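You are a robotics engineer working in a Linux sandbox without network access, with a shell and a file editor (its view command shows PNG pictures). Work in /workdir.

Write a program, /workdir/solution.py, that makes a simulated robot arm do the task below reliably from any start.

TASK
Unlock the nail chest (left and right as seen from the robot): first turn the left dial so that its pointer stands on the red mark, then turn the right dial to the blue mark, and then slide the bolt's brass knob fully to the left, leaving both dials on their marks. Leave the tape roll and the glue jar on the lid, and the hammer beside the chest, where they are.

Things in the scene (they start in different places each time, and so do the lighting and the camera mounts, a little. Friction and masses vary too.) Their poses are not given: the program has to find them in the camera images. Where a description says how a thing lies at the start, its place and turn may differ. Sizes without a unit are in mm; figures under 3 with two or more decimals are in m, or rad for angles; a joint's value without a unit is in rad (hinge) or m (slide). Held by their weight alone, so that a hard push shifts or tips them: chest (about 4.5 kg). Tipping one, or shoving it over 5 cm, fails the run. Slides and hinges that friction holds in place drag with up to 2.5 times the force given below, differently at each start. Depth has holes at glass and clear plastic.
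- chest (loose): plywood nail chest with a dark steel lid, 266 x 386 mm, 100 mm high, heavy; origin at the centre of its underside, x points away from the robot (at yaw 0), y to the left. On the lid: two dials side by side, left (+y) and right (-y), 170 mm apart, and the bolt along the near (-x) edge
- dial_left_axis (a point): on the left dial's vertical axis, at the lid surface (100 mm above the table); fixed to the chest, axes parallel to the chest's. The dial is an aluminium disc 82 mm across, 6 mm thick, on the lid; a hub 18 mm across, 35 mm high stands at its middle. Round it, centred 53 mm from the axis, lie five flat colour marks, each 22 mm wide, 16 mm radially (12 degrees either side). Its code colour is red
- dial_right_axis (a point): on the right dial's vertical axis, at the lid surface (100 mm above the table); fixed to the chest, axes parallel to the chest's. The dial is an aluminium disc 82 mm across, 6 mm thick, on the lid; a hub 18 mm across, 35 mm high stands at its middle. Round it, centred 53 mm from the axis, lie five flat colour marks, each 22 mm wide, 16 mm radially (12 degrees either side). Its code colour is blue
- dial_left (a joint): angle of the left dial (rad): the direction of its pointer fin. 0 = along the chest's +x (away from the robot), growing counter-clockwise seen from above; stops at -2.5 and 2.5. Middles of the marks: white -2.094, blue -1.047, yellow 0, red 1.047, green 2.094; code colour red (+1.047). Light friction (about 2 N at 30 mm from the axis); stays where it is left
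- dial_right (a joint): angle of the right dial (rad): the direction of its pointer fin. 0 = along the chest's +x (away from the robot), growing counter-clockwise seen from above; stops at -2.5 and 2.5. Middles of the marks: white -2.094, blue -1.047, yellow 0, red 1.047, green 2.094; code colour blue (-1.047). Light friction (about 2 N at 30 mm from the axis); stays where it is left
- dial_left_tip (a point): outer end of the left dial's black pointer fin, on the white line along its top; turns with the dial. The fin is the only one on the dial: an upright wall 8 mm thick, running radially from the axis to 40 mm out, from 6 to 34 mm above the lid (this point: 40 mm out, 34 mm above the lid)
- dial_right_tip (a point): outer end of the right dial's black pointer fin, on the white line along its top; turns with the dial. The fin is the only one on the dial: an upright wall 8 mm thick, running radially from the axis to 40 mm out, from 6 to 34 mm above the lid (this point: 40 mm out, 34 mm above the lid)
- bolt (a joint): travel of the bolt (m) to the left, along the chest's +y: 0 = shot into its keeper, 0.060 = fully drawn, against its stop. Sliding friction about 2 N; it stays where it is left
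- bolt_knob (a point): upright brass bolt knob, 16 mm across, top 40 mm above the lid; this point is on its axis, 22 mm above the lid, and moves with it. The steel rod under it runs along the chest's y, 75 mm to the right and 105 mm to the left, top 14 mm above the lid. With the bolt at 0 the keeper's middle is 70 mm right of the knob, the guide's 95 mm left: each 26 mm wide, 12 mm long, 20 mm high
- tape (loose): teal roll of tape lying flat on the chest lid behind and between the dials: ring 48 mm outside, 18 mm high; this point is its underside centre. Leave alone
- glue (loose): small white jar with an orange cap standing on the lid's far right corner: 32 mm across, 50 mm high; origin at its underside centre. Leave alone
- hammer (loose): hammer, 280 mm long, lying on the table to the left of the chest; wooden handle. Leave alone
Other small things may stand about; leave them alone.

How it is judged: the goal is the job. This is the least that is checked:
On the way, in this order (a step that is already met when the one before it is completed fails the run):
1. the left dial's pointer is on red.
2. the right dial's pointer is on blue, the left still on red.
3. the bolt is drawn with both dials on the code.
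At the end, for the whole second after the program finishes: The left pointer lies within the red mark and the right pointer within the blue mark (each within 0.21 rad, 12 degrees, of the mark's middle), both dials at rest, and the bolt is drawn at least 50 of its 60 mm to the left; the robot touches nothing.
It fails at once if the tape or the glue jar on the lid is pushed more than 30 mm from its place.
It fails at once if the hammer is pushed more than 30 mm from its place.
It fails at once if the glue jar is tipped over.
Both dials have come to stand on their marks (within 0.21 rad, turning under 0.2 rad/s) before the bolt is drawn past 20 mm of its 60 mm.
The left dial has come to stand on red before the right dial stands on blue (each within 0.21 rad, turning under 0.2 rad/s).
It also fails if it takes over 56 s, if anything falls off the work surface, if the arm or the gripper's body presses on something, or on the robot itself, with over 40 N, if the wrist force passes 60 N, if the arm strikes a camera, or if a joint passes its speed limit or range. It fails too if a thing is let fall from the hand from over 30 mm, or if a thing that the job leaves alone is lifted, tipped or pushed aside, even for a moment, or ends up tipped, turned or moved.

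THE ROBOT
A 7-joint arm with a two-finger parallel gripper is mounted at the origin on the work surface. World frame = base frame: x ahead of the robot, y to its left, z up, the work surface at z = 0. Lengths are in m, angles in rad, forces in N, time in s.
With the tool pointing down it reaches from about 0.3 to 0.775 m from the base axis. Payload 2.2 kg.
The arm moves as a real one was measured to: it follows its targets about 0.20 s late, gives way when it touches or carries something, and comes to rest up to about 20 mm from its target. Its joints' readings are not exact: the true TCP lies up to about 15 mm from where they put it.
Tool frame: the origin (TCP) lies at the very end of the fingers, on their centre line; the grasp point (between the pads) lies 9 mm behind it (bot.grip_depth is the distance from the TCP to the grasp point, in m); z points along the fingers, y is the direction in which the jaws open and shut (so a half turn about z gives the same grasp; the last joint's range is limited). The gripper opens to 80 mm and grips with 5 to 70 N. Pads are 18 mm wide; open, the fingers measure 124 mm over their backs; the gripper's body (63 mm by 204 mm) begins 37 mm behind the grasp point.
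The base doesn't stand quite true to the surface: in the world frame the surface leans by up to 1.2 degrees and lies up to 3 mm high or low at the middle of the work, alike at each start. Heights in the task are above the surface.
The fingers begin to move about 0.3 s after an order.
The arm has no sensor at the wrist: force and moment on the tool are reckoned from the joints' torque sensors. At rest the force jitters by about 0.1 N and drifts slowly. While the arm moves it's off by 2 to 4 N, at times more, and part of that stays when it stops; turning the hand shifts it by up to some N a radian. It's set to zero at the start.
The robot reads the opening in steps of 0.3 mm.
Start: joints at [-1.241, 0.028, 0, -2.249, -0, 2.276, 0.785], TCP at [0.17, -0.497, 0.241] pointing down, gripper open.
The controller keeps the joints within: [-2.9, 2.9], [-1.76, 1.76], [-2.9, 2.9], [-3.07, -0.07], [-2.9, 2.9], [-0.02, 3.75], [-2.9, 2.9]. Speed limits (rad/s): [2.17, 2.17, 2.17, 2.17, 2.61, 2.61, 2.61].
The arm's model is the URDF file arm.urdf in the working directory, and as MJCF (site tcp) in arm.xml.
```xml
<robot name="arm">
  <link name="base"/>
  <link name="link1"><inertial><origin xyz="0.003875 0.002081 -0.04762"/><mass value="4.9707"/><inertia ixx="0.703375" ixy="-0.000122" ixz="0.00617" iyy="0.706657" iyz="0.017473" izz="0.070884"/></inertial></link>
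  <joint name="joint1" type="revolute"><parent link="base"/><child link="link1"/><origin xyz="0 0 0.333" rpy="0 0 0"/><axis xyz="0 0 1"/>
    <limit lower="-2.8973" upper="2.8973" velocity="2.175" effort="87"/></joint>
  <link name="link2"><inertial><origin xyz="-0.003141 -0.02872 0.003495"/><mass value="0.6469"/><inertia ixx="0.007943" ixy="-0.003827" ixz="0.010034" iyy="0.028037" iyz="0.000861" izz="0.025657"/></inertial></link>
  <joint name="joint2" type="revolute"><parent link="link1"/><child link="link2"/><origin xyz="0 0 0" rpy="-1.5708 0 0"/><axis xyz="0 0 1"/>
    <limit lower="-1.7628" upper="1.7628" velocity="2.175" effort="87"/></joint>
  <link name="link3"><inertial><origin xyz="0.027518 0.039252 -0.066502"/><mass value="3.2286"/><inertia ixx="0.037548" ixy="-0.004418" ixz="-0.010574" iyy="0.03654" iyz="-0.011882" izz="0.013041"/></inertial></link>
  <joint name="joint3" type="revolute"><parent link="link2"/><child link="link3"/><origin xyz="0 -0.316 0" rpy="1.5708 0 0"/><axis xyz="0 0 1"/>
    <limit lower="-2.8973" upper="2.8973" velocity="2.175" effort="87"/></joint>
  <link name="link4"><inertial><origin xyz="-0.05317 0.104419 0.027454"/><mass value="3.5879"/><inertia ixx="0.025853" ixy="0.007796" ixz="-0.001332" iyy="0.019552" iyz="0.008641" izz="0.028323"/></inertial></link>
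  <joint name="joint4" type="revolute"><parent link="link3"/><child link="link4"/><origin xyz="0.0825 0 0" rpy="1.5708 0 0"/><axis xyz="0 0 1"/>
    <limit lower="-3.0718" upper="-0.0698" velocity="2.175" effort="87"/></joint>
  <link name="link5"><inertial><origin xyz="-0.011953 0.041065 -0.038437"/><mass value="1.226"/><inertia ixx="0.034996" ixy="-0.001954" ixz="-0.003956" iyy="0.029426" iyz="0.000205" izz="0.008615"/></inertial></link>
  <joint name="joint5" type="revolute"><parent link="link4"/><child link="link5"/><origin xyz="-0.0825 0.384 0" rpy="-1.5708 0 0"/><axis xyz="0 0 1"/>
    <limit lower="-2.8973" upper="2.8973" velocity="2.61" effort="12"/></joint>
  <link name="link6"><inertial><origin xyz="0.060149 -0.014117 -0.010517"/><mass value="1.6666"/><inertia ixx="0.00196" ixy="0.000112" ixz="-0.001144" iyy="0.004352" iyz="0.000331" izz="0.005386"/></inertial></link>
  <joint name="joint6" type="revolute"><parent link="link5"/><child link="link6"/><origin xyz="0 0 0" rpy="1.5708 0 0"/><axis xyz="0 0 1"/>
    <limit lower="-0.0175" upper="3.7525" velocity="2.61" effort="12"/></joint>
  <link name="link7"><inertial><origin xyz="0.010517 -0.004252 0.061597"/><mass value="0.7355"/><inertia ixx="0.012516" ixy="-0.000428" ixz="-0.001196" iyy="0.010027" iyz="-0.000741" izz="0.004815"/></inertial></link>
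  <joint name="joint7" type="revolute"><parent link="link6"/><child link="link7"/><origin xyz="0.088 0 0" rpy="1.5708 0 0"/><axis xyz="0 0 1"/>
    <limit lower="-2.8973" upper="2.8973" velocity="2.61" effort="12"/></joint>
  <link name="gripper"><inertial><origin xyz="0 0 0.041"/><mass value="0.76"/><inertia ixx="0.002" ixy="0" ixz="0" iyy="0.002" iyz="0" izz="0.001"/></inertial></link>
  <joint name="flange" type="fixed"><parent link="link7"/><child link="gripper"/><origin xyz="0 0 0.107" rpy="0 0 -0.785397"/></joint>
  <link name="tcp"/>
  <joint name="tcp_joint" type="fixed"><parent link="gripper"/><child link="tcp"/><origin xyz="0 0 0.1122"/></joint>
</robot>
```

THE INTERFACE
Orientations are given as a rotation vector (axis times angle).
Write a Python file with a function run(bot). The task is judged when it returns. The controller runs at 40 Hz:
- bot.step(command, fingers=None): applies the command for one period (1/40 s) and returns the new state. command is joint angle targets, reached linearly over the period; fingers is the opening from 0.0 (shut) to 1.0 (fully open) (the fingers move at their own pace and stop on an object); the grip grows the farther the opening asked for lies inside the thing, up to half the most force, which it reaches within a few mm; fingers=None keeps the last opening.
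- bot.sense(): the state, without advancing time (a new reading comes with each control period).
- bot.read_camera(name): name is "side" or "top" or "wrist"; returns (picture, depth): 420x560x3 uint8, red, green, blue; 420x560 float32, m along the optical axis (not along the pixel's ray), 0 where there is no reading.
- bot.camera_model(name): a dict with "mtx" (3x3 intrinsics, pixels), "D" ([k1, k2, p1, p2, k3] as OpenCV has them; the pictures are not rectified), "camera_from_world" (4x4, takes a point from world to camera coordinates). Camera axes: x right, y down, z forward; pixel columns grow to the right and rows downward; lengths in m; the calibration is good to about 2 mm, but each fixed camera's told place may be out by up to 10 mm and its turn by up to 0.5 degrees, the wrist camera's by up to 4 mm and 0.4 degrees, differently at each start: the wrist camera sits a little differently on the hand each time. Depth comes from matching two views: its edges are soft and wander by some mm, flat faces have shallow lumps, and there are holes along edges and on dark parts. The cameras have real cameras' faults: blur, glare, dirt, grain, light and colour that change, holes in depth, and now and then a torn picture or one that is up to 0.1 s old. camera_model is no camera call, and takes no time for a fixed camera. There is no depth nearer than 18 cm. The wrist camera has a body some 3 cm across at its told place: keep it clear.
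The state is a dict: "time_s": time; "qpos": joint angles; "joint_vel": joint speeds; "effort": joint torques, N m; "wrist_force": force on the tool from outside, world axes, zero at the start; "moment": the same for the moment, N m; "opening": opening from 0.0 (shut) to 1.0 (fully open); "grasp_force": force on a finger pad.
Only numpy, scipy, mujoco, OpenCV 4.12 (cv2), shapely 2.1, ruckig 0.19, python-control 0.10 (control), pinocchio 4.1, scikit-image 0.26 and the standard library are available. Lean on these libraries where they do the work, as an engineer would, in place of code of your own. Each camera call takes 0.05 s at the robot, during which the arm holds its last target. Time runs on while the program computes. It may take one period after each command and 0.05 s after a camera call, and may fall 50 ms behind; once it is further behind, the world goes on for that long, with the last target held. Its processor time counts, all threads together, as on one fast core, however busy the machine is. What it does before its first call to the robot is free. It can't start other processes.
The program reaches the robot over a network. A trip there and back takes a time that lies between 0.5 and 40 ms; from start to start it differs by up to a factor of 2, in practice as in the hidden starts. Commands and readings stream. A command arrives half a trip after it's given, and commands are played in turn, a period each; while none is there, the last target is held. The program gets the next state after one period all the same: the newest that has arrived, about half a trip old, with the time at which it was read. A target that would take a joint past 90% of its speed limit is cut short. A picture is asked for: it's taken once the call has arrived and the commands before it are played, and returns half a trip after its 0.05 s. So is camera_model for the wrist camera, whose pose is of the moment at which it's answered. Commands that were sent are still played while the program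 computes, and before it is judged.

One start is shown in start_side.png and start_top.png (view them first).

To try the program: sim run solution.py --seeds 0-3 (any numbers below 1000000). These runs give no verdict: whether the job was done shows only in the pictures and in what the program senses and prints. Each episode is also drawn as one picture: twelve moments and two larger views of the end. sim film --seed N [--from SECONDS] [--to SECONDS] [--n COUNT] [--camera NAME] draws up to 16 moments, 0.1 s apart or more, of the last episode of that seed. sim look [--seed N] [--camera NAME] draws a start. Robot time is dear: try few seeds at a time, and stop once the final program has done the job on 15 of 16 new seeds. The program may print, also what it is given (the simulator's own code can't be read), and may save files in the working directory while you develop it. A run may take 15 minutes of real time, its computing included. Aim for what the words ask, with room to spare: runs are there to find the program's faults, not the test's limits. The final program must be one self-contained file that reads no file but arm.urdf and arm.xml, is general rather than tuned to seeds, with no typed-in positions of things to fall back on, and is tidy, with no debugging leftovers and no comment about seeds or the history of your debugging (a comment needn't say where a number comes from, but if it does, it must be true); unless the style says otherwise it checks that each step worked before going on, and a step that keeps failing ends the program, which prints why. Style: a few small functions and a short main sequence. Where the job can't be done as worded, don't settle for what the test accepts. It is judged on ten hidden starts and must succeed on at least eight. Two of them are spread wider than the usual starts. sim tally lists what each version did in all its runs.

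View /workdir/start_side.png

View /workdir/start_top.png

```bash
cd /workdir; ls -la; cat arm.xml; sim --help; nproc
```

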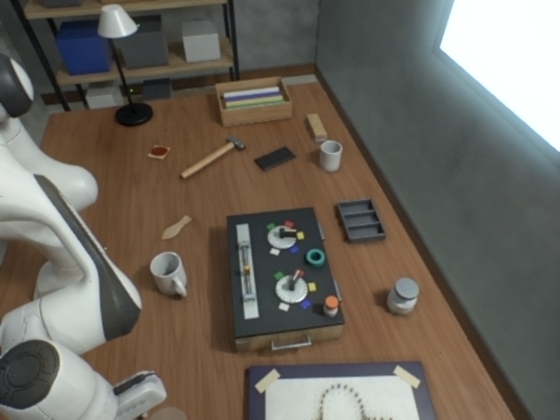

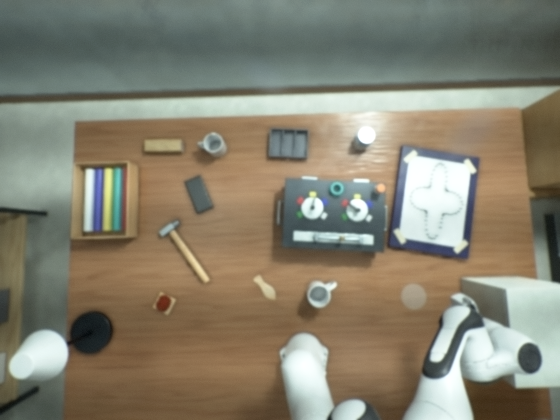

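```text
total 556
drwxr-xr-x  3 agent agent   4096 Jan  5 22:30 .
drwxr-xr-x 23 root  root    4096 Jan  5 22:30 ..
-rw-r--r--  1 agent agent   3571 Jan  1  1970 arm.urdf
-rw-r--r--  1 agent agent   2541 Jan  1  1970 arm.xml
drwxr-xr-x  2 agent agent   4096 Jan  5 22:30 pics
-rw-r--r--  1 agent agent 262290 Jan  1  1970 start_side.png
-rw-r--r--  1 agent agent 282313 Jan  1  1970 start_top.png
<mujoco model="arm">
  <compiler angle="radian" eulerseq="XYZ"/>
  <worldbody>
    <body name="link1" pos="0 0 0.333" euler="0 0 0">
      <joint name="joint1" axis="0 0 1" range="-2.8973 2.8973" armature="0.159"/>
      <inertial pos="0.003875 0.002081 -0.04762" mass="4.9707" fullinertia="0.703375 0.706657 0.070884 -0.000122 0.00617 0.017473"/>
      <body name="link2" pos="0 0 0" euler="-1.5708 0 0">
        <joint name="joint2" axis="0 0 1" range="-1.7628 1.7628" armature="0.119"/>
        <inertial pos="-0.003141 -0.02872 0.003495" mass="0.6469" fullinertia="0.007943 0.028037 0.025657 -0.003827 0.010034 0.000861"/>
        <body name="link3" pos="0 -0.316 0" euler="1.5708 0 0">
          <joint name="joint3" axis="0 0 1" range="-2.8973 2.8973" armature="0.101"/>
          <inertial pos="0.027518 0.039252 -0.066502" mass="3.2286" fullinertia="0.037548 0.03654 0.013041 -0.004418 -0.010574 -0.011882"/>
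          <body name="link4" pos="0.0825 0 0" euler="1.5708 0 0">
            <joint name="joint4" axis="0 0 1" range="-3.0718 -0.0698" armature="0.0946"/>
            <inertial pos="-0.05317 0.104419 0.027454" mass="3.5879" fullinertia="0.025853 0.019552 0.028323 0.007796 -0.001332 0.008641"/>
            <body name="link5" pos="-0.0825 0.384 0" euler="-1.5708 0 0">
              <joint name="joint5" axis="0 0 1" range="-2.8973 2.8973" armature="0.0529"/>
              <inertial pos="-0.011953 0.041065 -0.038437" mass="1.226" fullinertia="0.034996 0.029426 0.008615 -0.001954 -0.003956 0.000205"/>
              <body name="link6" pos="0 0 0" euler="1.5708 0 0">
                <joint name="joint6" axis="0 0 1" range="-0.0175 3.7525" armature="0.0323"/>
                <inertial pos="0.060149 -0.014117 -0.010517" mass="1.6666" fullinertia="0.00196 0.004352 0.005386 0.000112 -0.001144 0.000331"/>
                <body name="link7" pos="0.088 0 0" euler="1.5708 0 0">
                  <joint name="joint7" axis="0 0 1" range="-2.8973 2.8973" armature="0.027"/>
                  <inertial pos="0.010517 -0.004252 0.061597" mass="0.7355" fullinertia="0.012516 0.010027 0.004815 -0.000428 -0.001196 -0.000741"/>
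                  <body name="gripper" pos="0 0 0.107" euler="0 0 -0.785397">
                    <inertial pos="0 0 0.041" mass="0.76" diaginertia="0.002 0.002 0.001"/>
                    <site name="tcp" pos="0 0 0.1122"/>
                  </body>
                </body>
              </body>
            </body>
          </body>
        </body>
      </body>
    </body>
  </worldbody>
</mujoco>usage: sim [-h] {run,look,film,tally} ...

positional arguments:
  {run,look,film,tally}

options:
  -h, --help            show this help message and exit
4
```

```bash
cd /workdir; for c in run look film tally; do sim $c --help; done; sim look --seed 1; sim look --seed 1 --camera wrist; ls pics
```

```text
usage: sim run [-h] [--seeds SEEDS] [--film] program

positional arguments:
  program

options:
  -h, --help     show this help message and exit
  --seeds SEEDS
  --film
usage: sim look [-h] [--seed SEED] [--camera CAMERA]

options:
  -h, --help       show this help message and exit
  --seed SEED
  --camera CAMERA
usage: sim film [-h] [--seed SEED] [--from START] [--to STOP] [--n N]
                [--camera CAMERA]

options:
  -h, --help       show this help message and exit
  --seed SEED
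  --from START
  --to STOP
  --n N
  --camera CAMERA
usage: sim tally [-h] [program]

positional arguments:
  program

options:
  -h, --help  show this help message and exit
picture: /workdir/pics/look_1.png
picture: /workdir/pics/look_2.png
look_1.png
look_2.png
```

View /workdir/pics/look_1.png

View /workdir/pics/look_2.png

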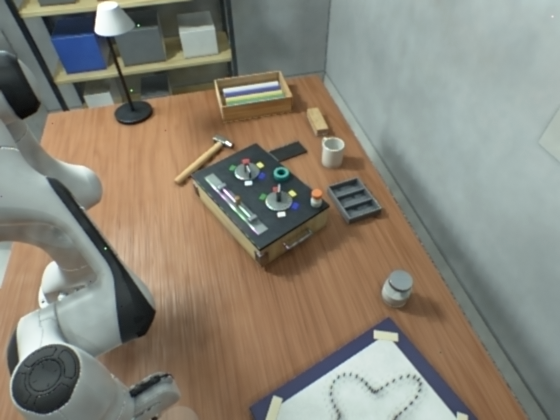

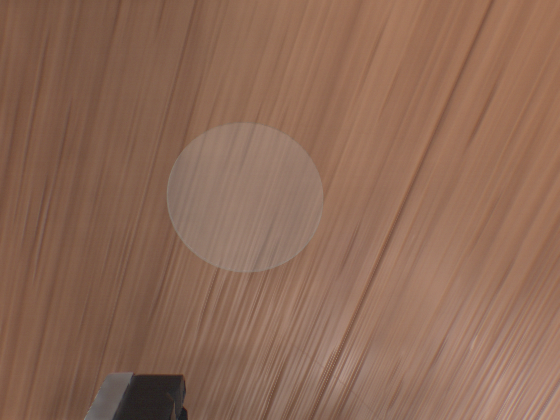

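```bash
cd /workdir; for s in 2 3 4 5 6 7 8 9 10 11 12 13; do sim look --seed $s --camera top; done >/dev/null; python3 -c "
import cv2,numpy as np
im=[cv2.imread(f'pics/look_{i}.png')[60:380,60:520] for i in range(3,15)]
cv2.imwrite('m.png',np.vstack([np.hstack(im[i:i+4]) for i in (0,4,8)]))"
mkdir -p data
cat > probe0.py <<'E'
import numpy as np, pickle, mujoco
def run(bot):
    np.set_printoptions(precision=4,suppress=True)
    s=bot.sense(); print(s, bot.grip_depth)
    m=mujoco.MjModel.from_xml_path('arm.xml');d=mujoco.MjData(m);d.qpos[:]=s['qpos'];mujoco.mj_kinematics(m,d)
    T=np.eye(4);T[:3,:3]=d.site_xmat[0].reshape(3,3);T[:3,3]=d.site_xpos[0];print(T)
    o={}
    for n in ('top','side','wrist'):
        c=bot.camera_model(n);o[n]=(bot.read_camera(n),c);print(n,c['mtx'],c['D'],np.linalg.inv(c['camera_from_world']))
    print(np.linalg.inv(T)@np.linalg.inv(c['camera_from_world']))
    pickle.dump(o,open('data/p0.pkl','wb'))
E
sim run probe0.py --seeds 1
```

View /workdir/m.png

```text
seed 1: ran (1.47 s)
  peaks (forces smoothed over 0.04 s; joint_speed as a share of its limit): {'wrist_N': 0.1, 'joint_speed': 0.0}
  printed:
    {'time_s': 0.0, 'qpos': array([-1.2411,  0.0319,  0.0001, -2.2525,  0.    ,  2.2761,  0.7854]), 'joint_vel': array([-0.0025,  0.0001,  0.0032,  0.0024,  0.0015,  0.0022,  0.0017]), 'effort': array([ -0.3736, -30.3101,  -0.3036,  21.8092,   0.4865,   2.5863,
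             0.0583]), 'wrist_force': array([0., 0., 0.]), 'moment': array([ 0.0029, -0.0066,  0.0019]), 'grasp_force': 0.0, 'opening': 0.9981614906832299} 0.0088
    [[ 0.3239 -0.9461 -0.0027  0.1694]
     [-0.9461 -0.3239  0.0079 -0.4948]
     [-0.0084 -0.     -1.      0.2373]
     [ 0.      0.      0.      1.    ]]
    top [[307.7667   0.     283.56  ]
     [  0.     307.7667 205.7433]
     [  0.       0.       1.    ]] [0. 0. 0. 0. 0.] [[-0.0202 -0.9914  0.129   0.4048]
     [-0.9997  0.0219  0.0117  0.0346]
     [-0.0144 -0.1287 -0.9916  1.2569]
     [ 0.      0.      0.      1.    ]]
    side [[384.58   0.   279.5 ]
     [  0.   384.58 209.5 ]
     [  0.     0.     1.  ]] [-0.05  0.06  0.    0.    0.  ] [[ 0.9706 -0.1872  0.1515  0.389 ]
     [-0.2405 -0.7192  0.6519 -0.7059]
     [-0.0131 -0.6691 -0.743   0.9523]
     [ 0.      0.      0.      1.    ]]
    wrist [[533.1375   0.     277.3125]
     [  0.     533.1375 218.6   ]
     [  0.       0.       1.    ]] [0.0073 0.     0.     0.     0.    ] [[-0.9459 -0.3071 -0.1047  0.2147]
     [-0.3245  0.8941  0.3086 -0.5518]
     [-0.0012  0.3259 -0.9454  0.3287]
     [ 0.      0.      0.      1.    ]]
    [[ 0.0006 -0.9481 -0.318   0.0678]
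     [ 1.      0.001  -0.0009 -0.0244]
     [ 0.0012 -0.318   0.9481 -0.0919]
     [ 0.      0.      0.      1.    ]]
1 run
```

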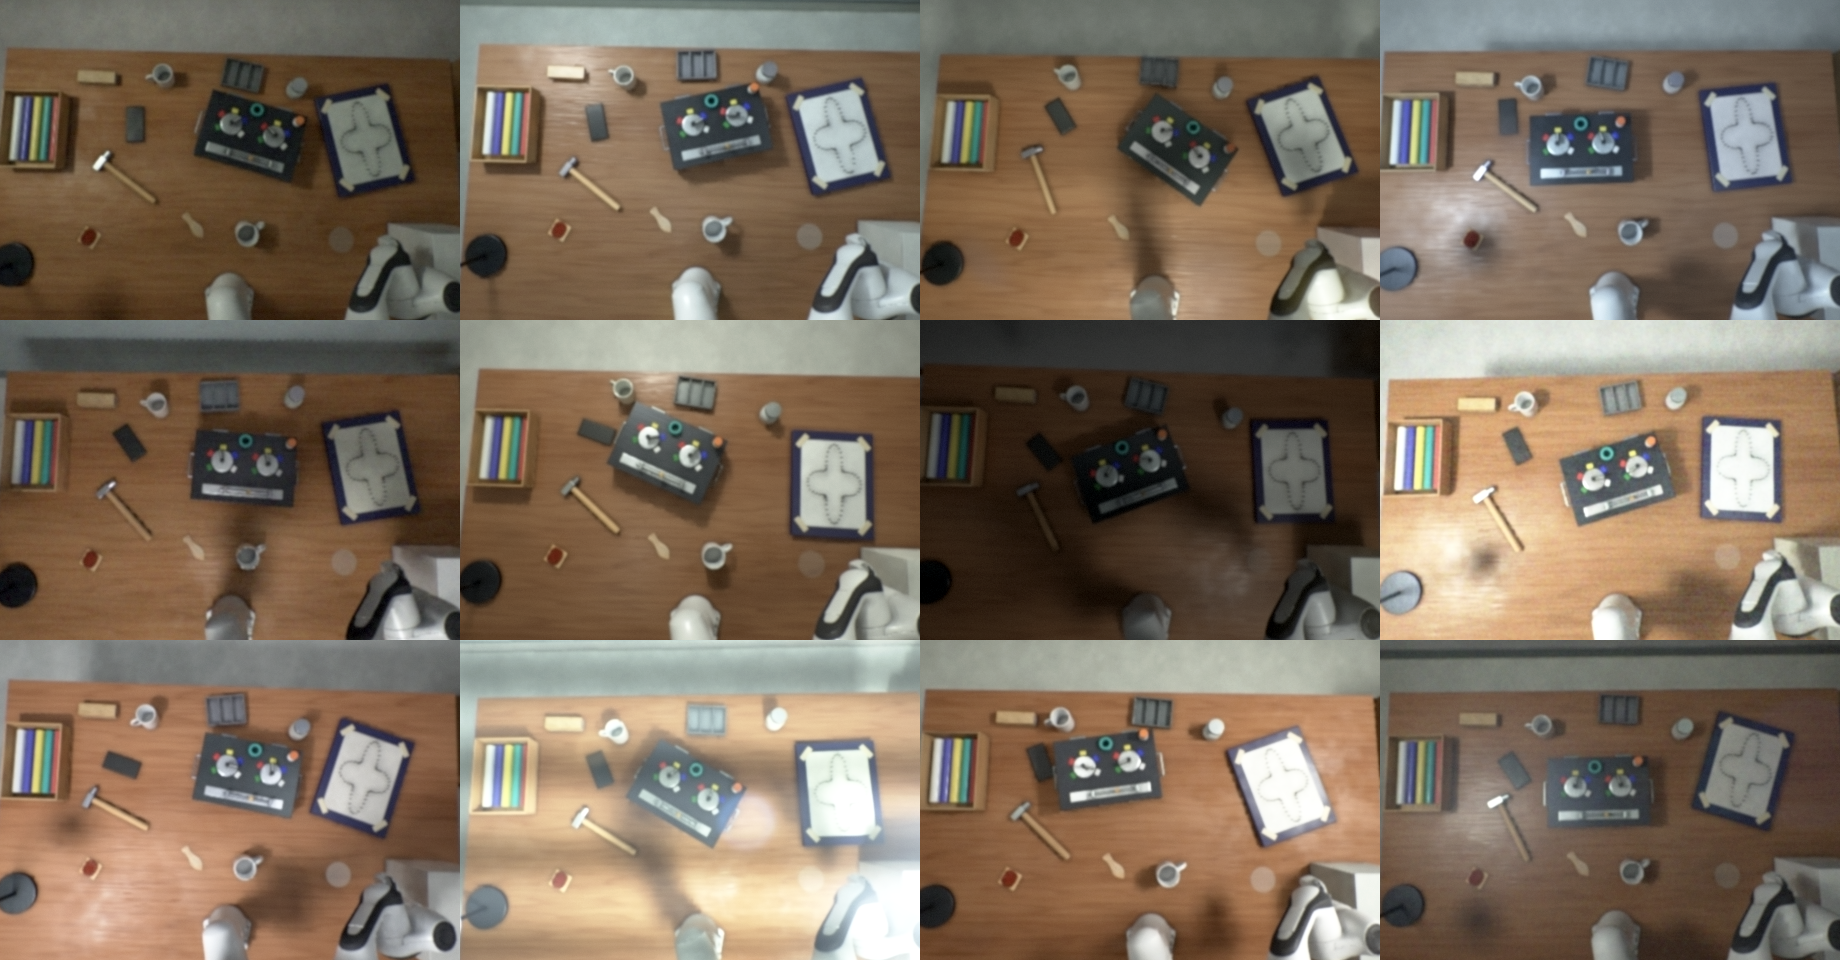

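```bash
cd /workdir; cat > v0.py <<'E'
import pickle,cv2,numpy as np
o=pickle.load(open('data/p0.pkl','rb'))
out=[]
for n in ('top','side'):
    (im,d),c=o[n]
    v,u=np.mgrid[:420,:560]
    xy=cv2.undistortPoints(np.stack([u,v],-1).reshape(-1,1,2).astype(np.float32),np.array(c['mtx']),np.array(c['D'])).reshape(420,560,2)
    P=np.dstack([xy*d[...,None],d]);T=np.linalg.inv(c['camera_from_world']);W=P@T[:3,:3].T+T[:3,3]
    z=cv2.applyColorMap(np.clip((W[...,2]+.02)/.2*255,0,255).astype(np.uint8),cv2.COLORMAP_JET);z[d==0]=0
    out.append(np.hstack([im[...,::-1],z]))
cv2.imwrite('m.png',cv2.resize(np.vstack(out),None,fx=1.5,fy=1.5))
E
python3 v0.py
```

View /workdir/m.png

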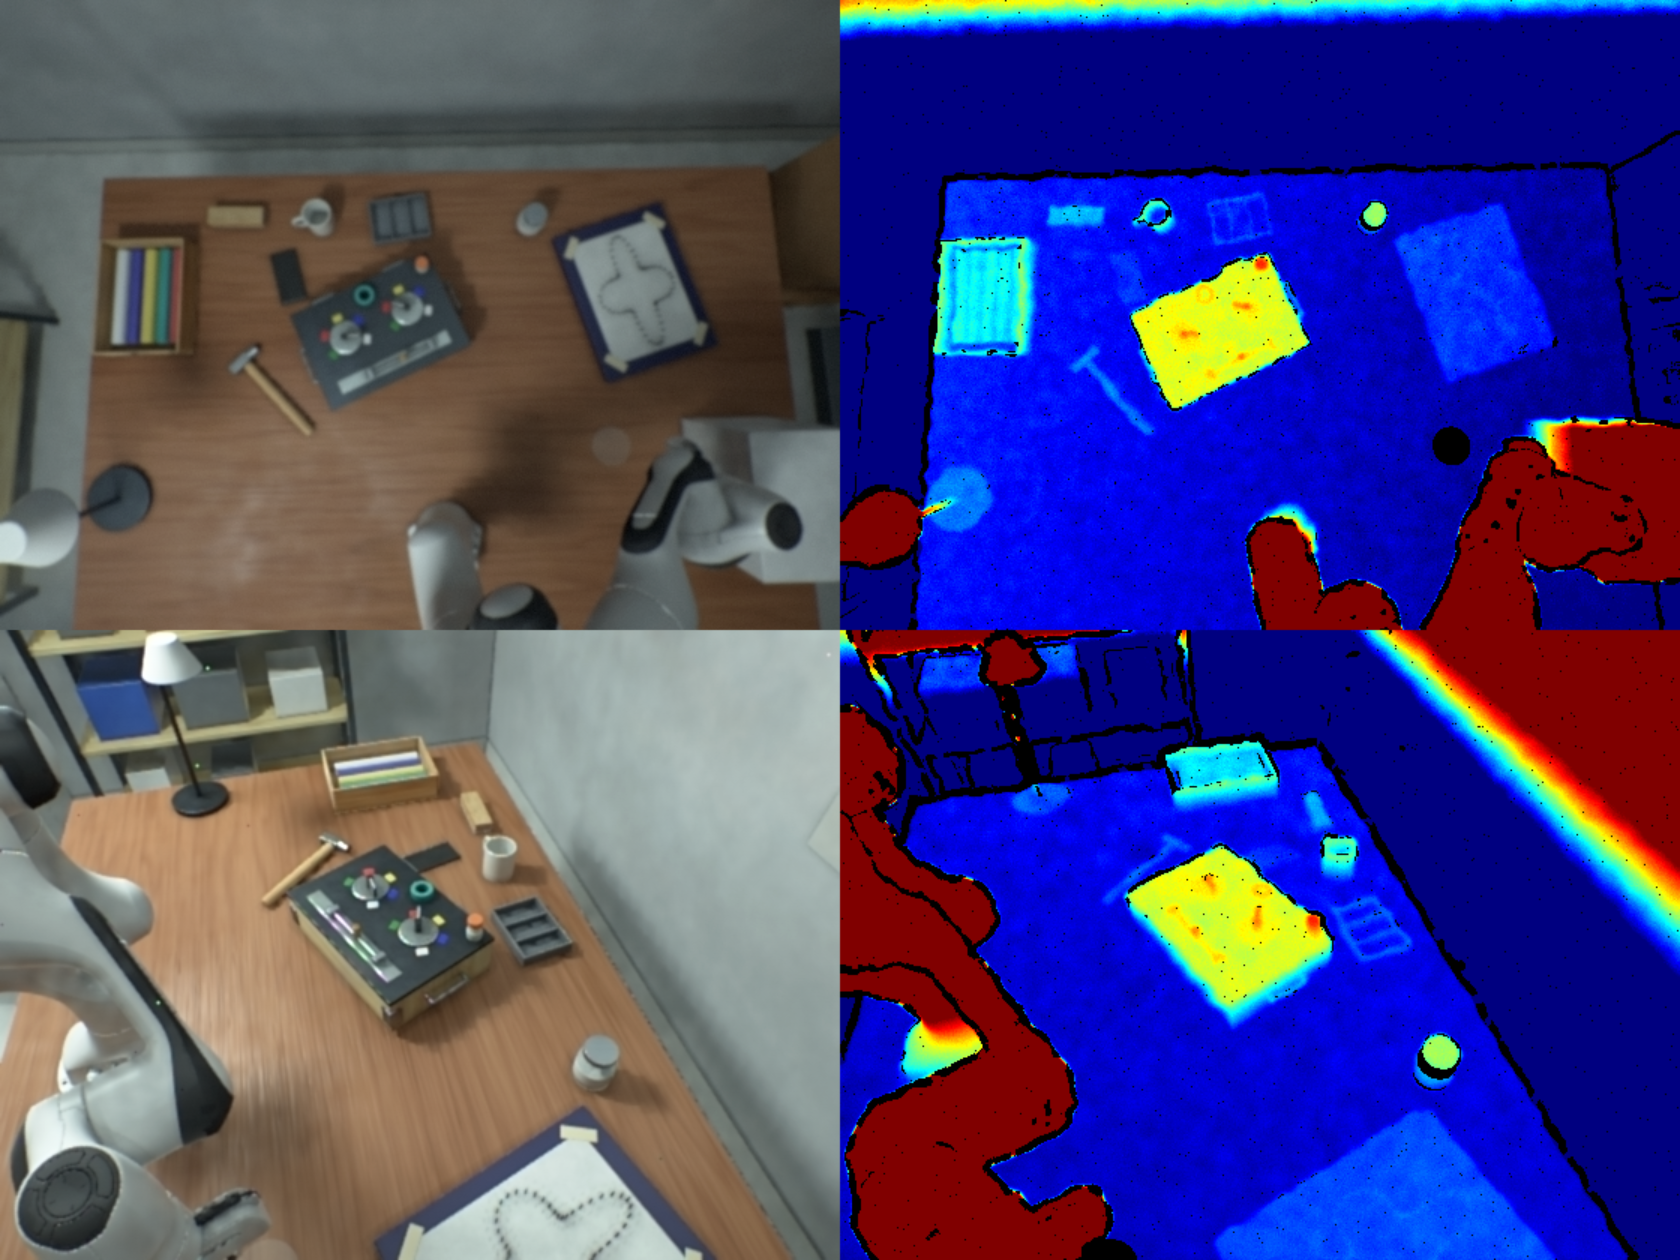

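```bash
cd /workdir; cat > probe1.py <<'E'
import numpy as np, pickle, mujoco, cv2, time
from scipy.spatial.transform import Rotation as Rot
M=mujoco.MjModel.from_xml_path('arm.xml');D=mujoco.MjData(M)
def fk(q):
    D.qpos[:]=q;mujoco.mj_kinematics(M,D)
    T=np.eye(4);T[:3,:3]=D.site_xmat[0].reshape(3,3);T[:3,3]=D.site_xpos[0];return T
def ik(p,yaw,q):
    c,s=np.cos(yaw),np.sin(yaw);R=np.array([[c,s,0],[s,-c,0],[0,0,-1]]);q=q.copy();J=np.zeros((6,7));f=[0,1,3,4,5,6]
    for _ in range(30):
        T=fk(q);e=np.r_[p-T[:3,3],cv2.Rodrigues(R@T[:3,:3].T)[0].ravel()]
        if abs(e).max()<1e-5:break
        mujoco.mj_comPos(M,D);mujoco.mj_jacSite(M,D,J[:3],J[3:],0)
        q[f]+=np.clip(np.linalg.solve(J[:,f],e),-.3,.3)
    return q
def cloud(d,c):
    v,u=np.mgrid[:420,:560];K=np.array(c['mtx'])
    P=np.dstack([(u-K[0,2])/K[0,0]*d,(v-K[1,2])/K[1,1]*d,d]);T=np.linalg.inv(c['camera_from_world']);return P@T[:3,:3].T+T[:3,3]
def run(bot):
    np.set_printoptions(precision=4,suppress=True)
    log=[];shots=[]
    c=bot.camera_model('top');im,d=bot.read_camera('top');top=(im,d,c);W=cloud(d,c)
    m=((abs(W[...,2]-.115)<.045)&(d>0)&(W[...,0]>.2)&(W[...,0]<.95)&(abs(W[...,1])<.55)).astype(np.uint8)
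    m=cv2.morphologyEx(cv2.morphologyEx(m,cv2.MORPH_CLOSE,np.ones((3,3))),cv2.MORPH_OPEN,cv2.getStructuringElement(cv2.MORPH_ELLIPSE,(31,31)))
    n,l,st,_=cv2.connectedComponentsWithStats(m);k=1+st[1:,4].argmax();P=W[(l==k)&(d>0)&(abs(W[...,2]-.115)<.045)]
    (x,y),(w,h),a=cv2.minAreaRect(P[:,:2].astype(np.float32));a=np.radians(a+(90 if w>h else 0));a=(a+np.pi/2)%np.pi-np.pi/2;z=np.median(P[:,2])
    print(x,y,z,w,h,a)
    def ch(px,py,pz,yaw=0):return np.array([x+px*np.cos(a)-py*np.sin(a),y+px*np.sin(a)+py*np.cos(a),z+pz,a+yaw])
    q=np.array(bot.sense()['qpos']);T=fk(q);S=dict(q=q,p=np.r_[T[:3,3],np.arctan2(T[1,0],T[0,0])],off=np.zeros(7),hist=[q]*9,ki=0,f=1.)
    def step():
        cmd=S['q']+S['off'];s=bot.step(cmd,S['f']);S['hist'].append(S['q']);S['off']=S['off']+S['ki']*(S['hist'][-9]-s['qpos'])/40;log.append((S['q'],cmd,s))
    def move(p,t,w):
        p0=S['p']
        for u in np.linspace(0,1,int(t*40)+1)[1:]:
            S['p']=p0+(p-p0)*u**3*(10-15*u+6*u*u);S['q']=ik(S['p'][:3],S['p'][3],S['q']);step()
        for _ in range(int(w*40)):step()
        im,d=bot.read_camera('wrist');c=bot.camera_model('wrist');s=bot.sense();shots.append((im,d,c,s));T=fk(s['qpos'])
        print(s['time_s'],(T[:3,3]-p[:3])*1e3,s['qpos']-S['q'],s['wrist_force'],(np.linalg.inv(T)@np.linalg.inv(c['camera_from_world']))[:3,3])
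    move(ch(.03,0,.27),2.8,1)
    S['f']=.5
    move(ch(.02,.085,.13),1.5,1)
    S['ki']=2.5
    move(ch(.02,.085,.07),1.,1.5)
    move(ch(.02,.085,.07,1.6),1.5,1.5)
    move(ch(.02,-.085,.13,-.8),2,1.5)
    S['ki']=4;S['f']=0
    move(ch(.02,-.085,.07,-.8),1,1.5)
    S['f']=.5
    move(ch(-.08,0,.13,0),1.5,1.5)
    move(ch(-.08,0,.08,1.57),1.5,1.5)
    pickle.dump(dict(log=log,shots=shots,top=top,chest=(x,y,z,a)),open('data/p1_%d_%d.pkl'%(x*1000,y*1000),'wb'))
E
sim run probe1.py --seeds 8;sim run probe1.py --seeds 11; ls data
python3 -c "
import pickle,glob,cv2,numpy as np
r=[]
for f in sorted(glob.glob('data/p1*')):
    s=[x[0][...,::-1] for x in pickle.load(open(f,'rb'))['shots']];r+=[np.hstack(s[:4]),np.hstack(s[4:])]
cv2.imwrite('m.png',np.vstack(r))"
```

View /workdir/m.png

```text
seed 8: ran (25.69 s)
  peaks (forces smoothed over 0.04 s; joint_speed as a share of its limit): {'wrist_N': 0.85, 'joint_speed': 0.74}
  printed:
    0.5088924169540405 0.06774210184812546 0.11234414163605178 0.19617901742458344 0.31738120317459106 0.1993562663648183
    3.925 [-3.7848  0.281  -8.4183] [-0.014  -0.0099  0.0155 -0.034   0.      0.0278  0.0171] [ 3.5532  0.1304 -0.3618] [ 0.0678 -0.0244 -0.0919]
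    6.4917 [-2.5813 -1.9199 -4.3988] [-0.0167  0.0088  0.0146  0.0041  0.     -0.0175 -0.014 ] [4.3692 0.7004 0.7066] [ 0.0678 -0.0244 -0.0919]
    9.0583 [ 0.9227  0.2042 -0.0909] [ 0.0011  0.001  -0.0012 -0.      0.      0.005   0.0007] [4.1348 1.303  0.7344] [ 0.0678 -0.0244 -0.0919]
    12.125 [ 0.3424 -1.2499 -0.27  ] [ 0.0007  0.0005 -0.003   0.      0.      0.0002 -0.0023] [ 3.8269  4.8744 -0.147 ] [ 0.0678 -0.0244 -0.0919]
    15.6917 [ 0.2382  0.0719 -0.1378] [-0.0011  0.0014  0.0012  0.0017  0.     -0.0014 -0.0002] [ 2.0484  0.8646 -0.5615] [ 0.0678 -0.0244 -0.0919]
    18.2583 [-1.348   0.1229 -0.936 ] [-0.0011 -0.0009  0.0012 -0.0037  0.      0.0008 -0.0013] [ 2.933   0.4558 -0.5323] [ 0.0678 -0.0244 -0.0919]
    21.325 [ 3.5717  0.0912 -1.403 ] [-0.0012  0.0157  0.0005  0.0133 -0.     -0.0026  0.0033] [ 2.4283  0.9453 -0.3429] [ 0.0678 -0.0244 -0.092 ]
    24.3917 [-1.0698  0.0084 -0.5219] [ 0.0014 -0.0005 -0.0012 -0.0013 -0.     -0.0023  0.0054] [3.8017 4.2935 0.1348] [ 0.0678 -0.0244 -0.0919]
seed 8 drawn, picture: /workdir/pics/film_2_8.png
1 run
seed 11: ran (25.72 s)
  peaks (forces smoothed over 0.04 s; joint_speed as a share of its limit): {'wrist_N': 0.85, 'joint_speed': 0.75}
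  printed:
    0.5365039110183716 0.04345746338367462 0.1024033894122991 0.3931320905685425 0.2743338942527771 -0.5150924393395044
    3.9333 [-3.908  -0.7668 -8.3134] [-0.015  -0.0101  0.014  -0.0344  0.      0.0277 -0.0115] [ 0.3735 -0.6311  0.6054] [ 0.0678 -0.0244 -0.0919]
    6.5 [-7.1742 -1.8394 -6.7599] [-0.015  -0.0008  0.0139 -0.0151  0.     -0.0073 -0.0138] [ 0.4617 -0.9824  1.1727] [ 0.0678 -0.0244 -0.0919]
    9.0667 [-0.6913 -0.1882  0.3763] [ 0.0011 -0.0025 -0.0012 -0.0028  0.0001  0.0004  0.0007] [ 1.0239 -1.2028 -0.044 ] [ 0.0678 -0.0244 -0.092 ]
    12.1417 [-0.477  -1.1236  0.3762] [ 0.0017 -0.0025 -0.0033 -0.0029  0.0001  0.0007 -0.0014] [2.2309 0.8696 0.0784] [ 0.0678 -0.0244 -0.0919]
    15.7083 [-0.863   0.1913  1.0628] [-0.0012 -0.0044  0.0014 -0.0026  0.     -0.0011 -0.0001] [0.0881 0.2583 1.5882] [ 0.0678 -0.0244 -0.092 ]
    18.275 [-1.8863  0.24   -0.6778] [-0.0013 -0.0028  0.0014 -0.0057  0.      0.0014 -0.0012] [ 1.2859 -0.8394 -0.7088] [ 0.0678 -0.0244 -0.0919]
    21.35 [ 2.2494  0.188  -1.4101] [-0.0006  0.0103  0.0002  0.0085 -0.     -0.0014  0.0035] [-0.3112 -0.7466  0.828 ] [ 0.0678 -0.0244 -0.0919]
    24.4167 [0.569  0.0351 0.4822] [ 0.0022  0.0012 -0.0024  0.0036  0.     -0.0043  0.0059] [1.3873 0.8982 0.2649] [ 0.0678 -0.0244 -0.0919]
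seed 11 drawn, picture: /workdir/pics/film_3_11.png
1 run
p0.pkl
p1_508_67.pkl
p1_536_43.pkl
```

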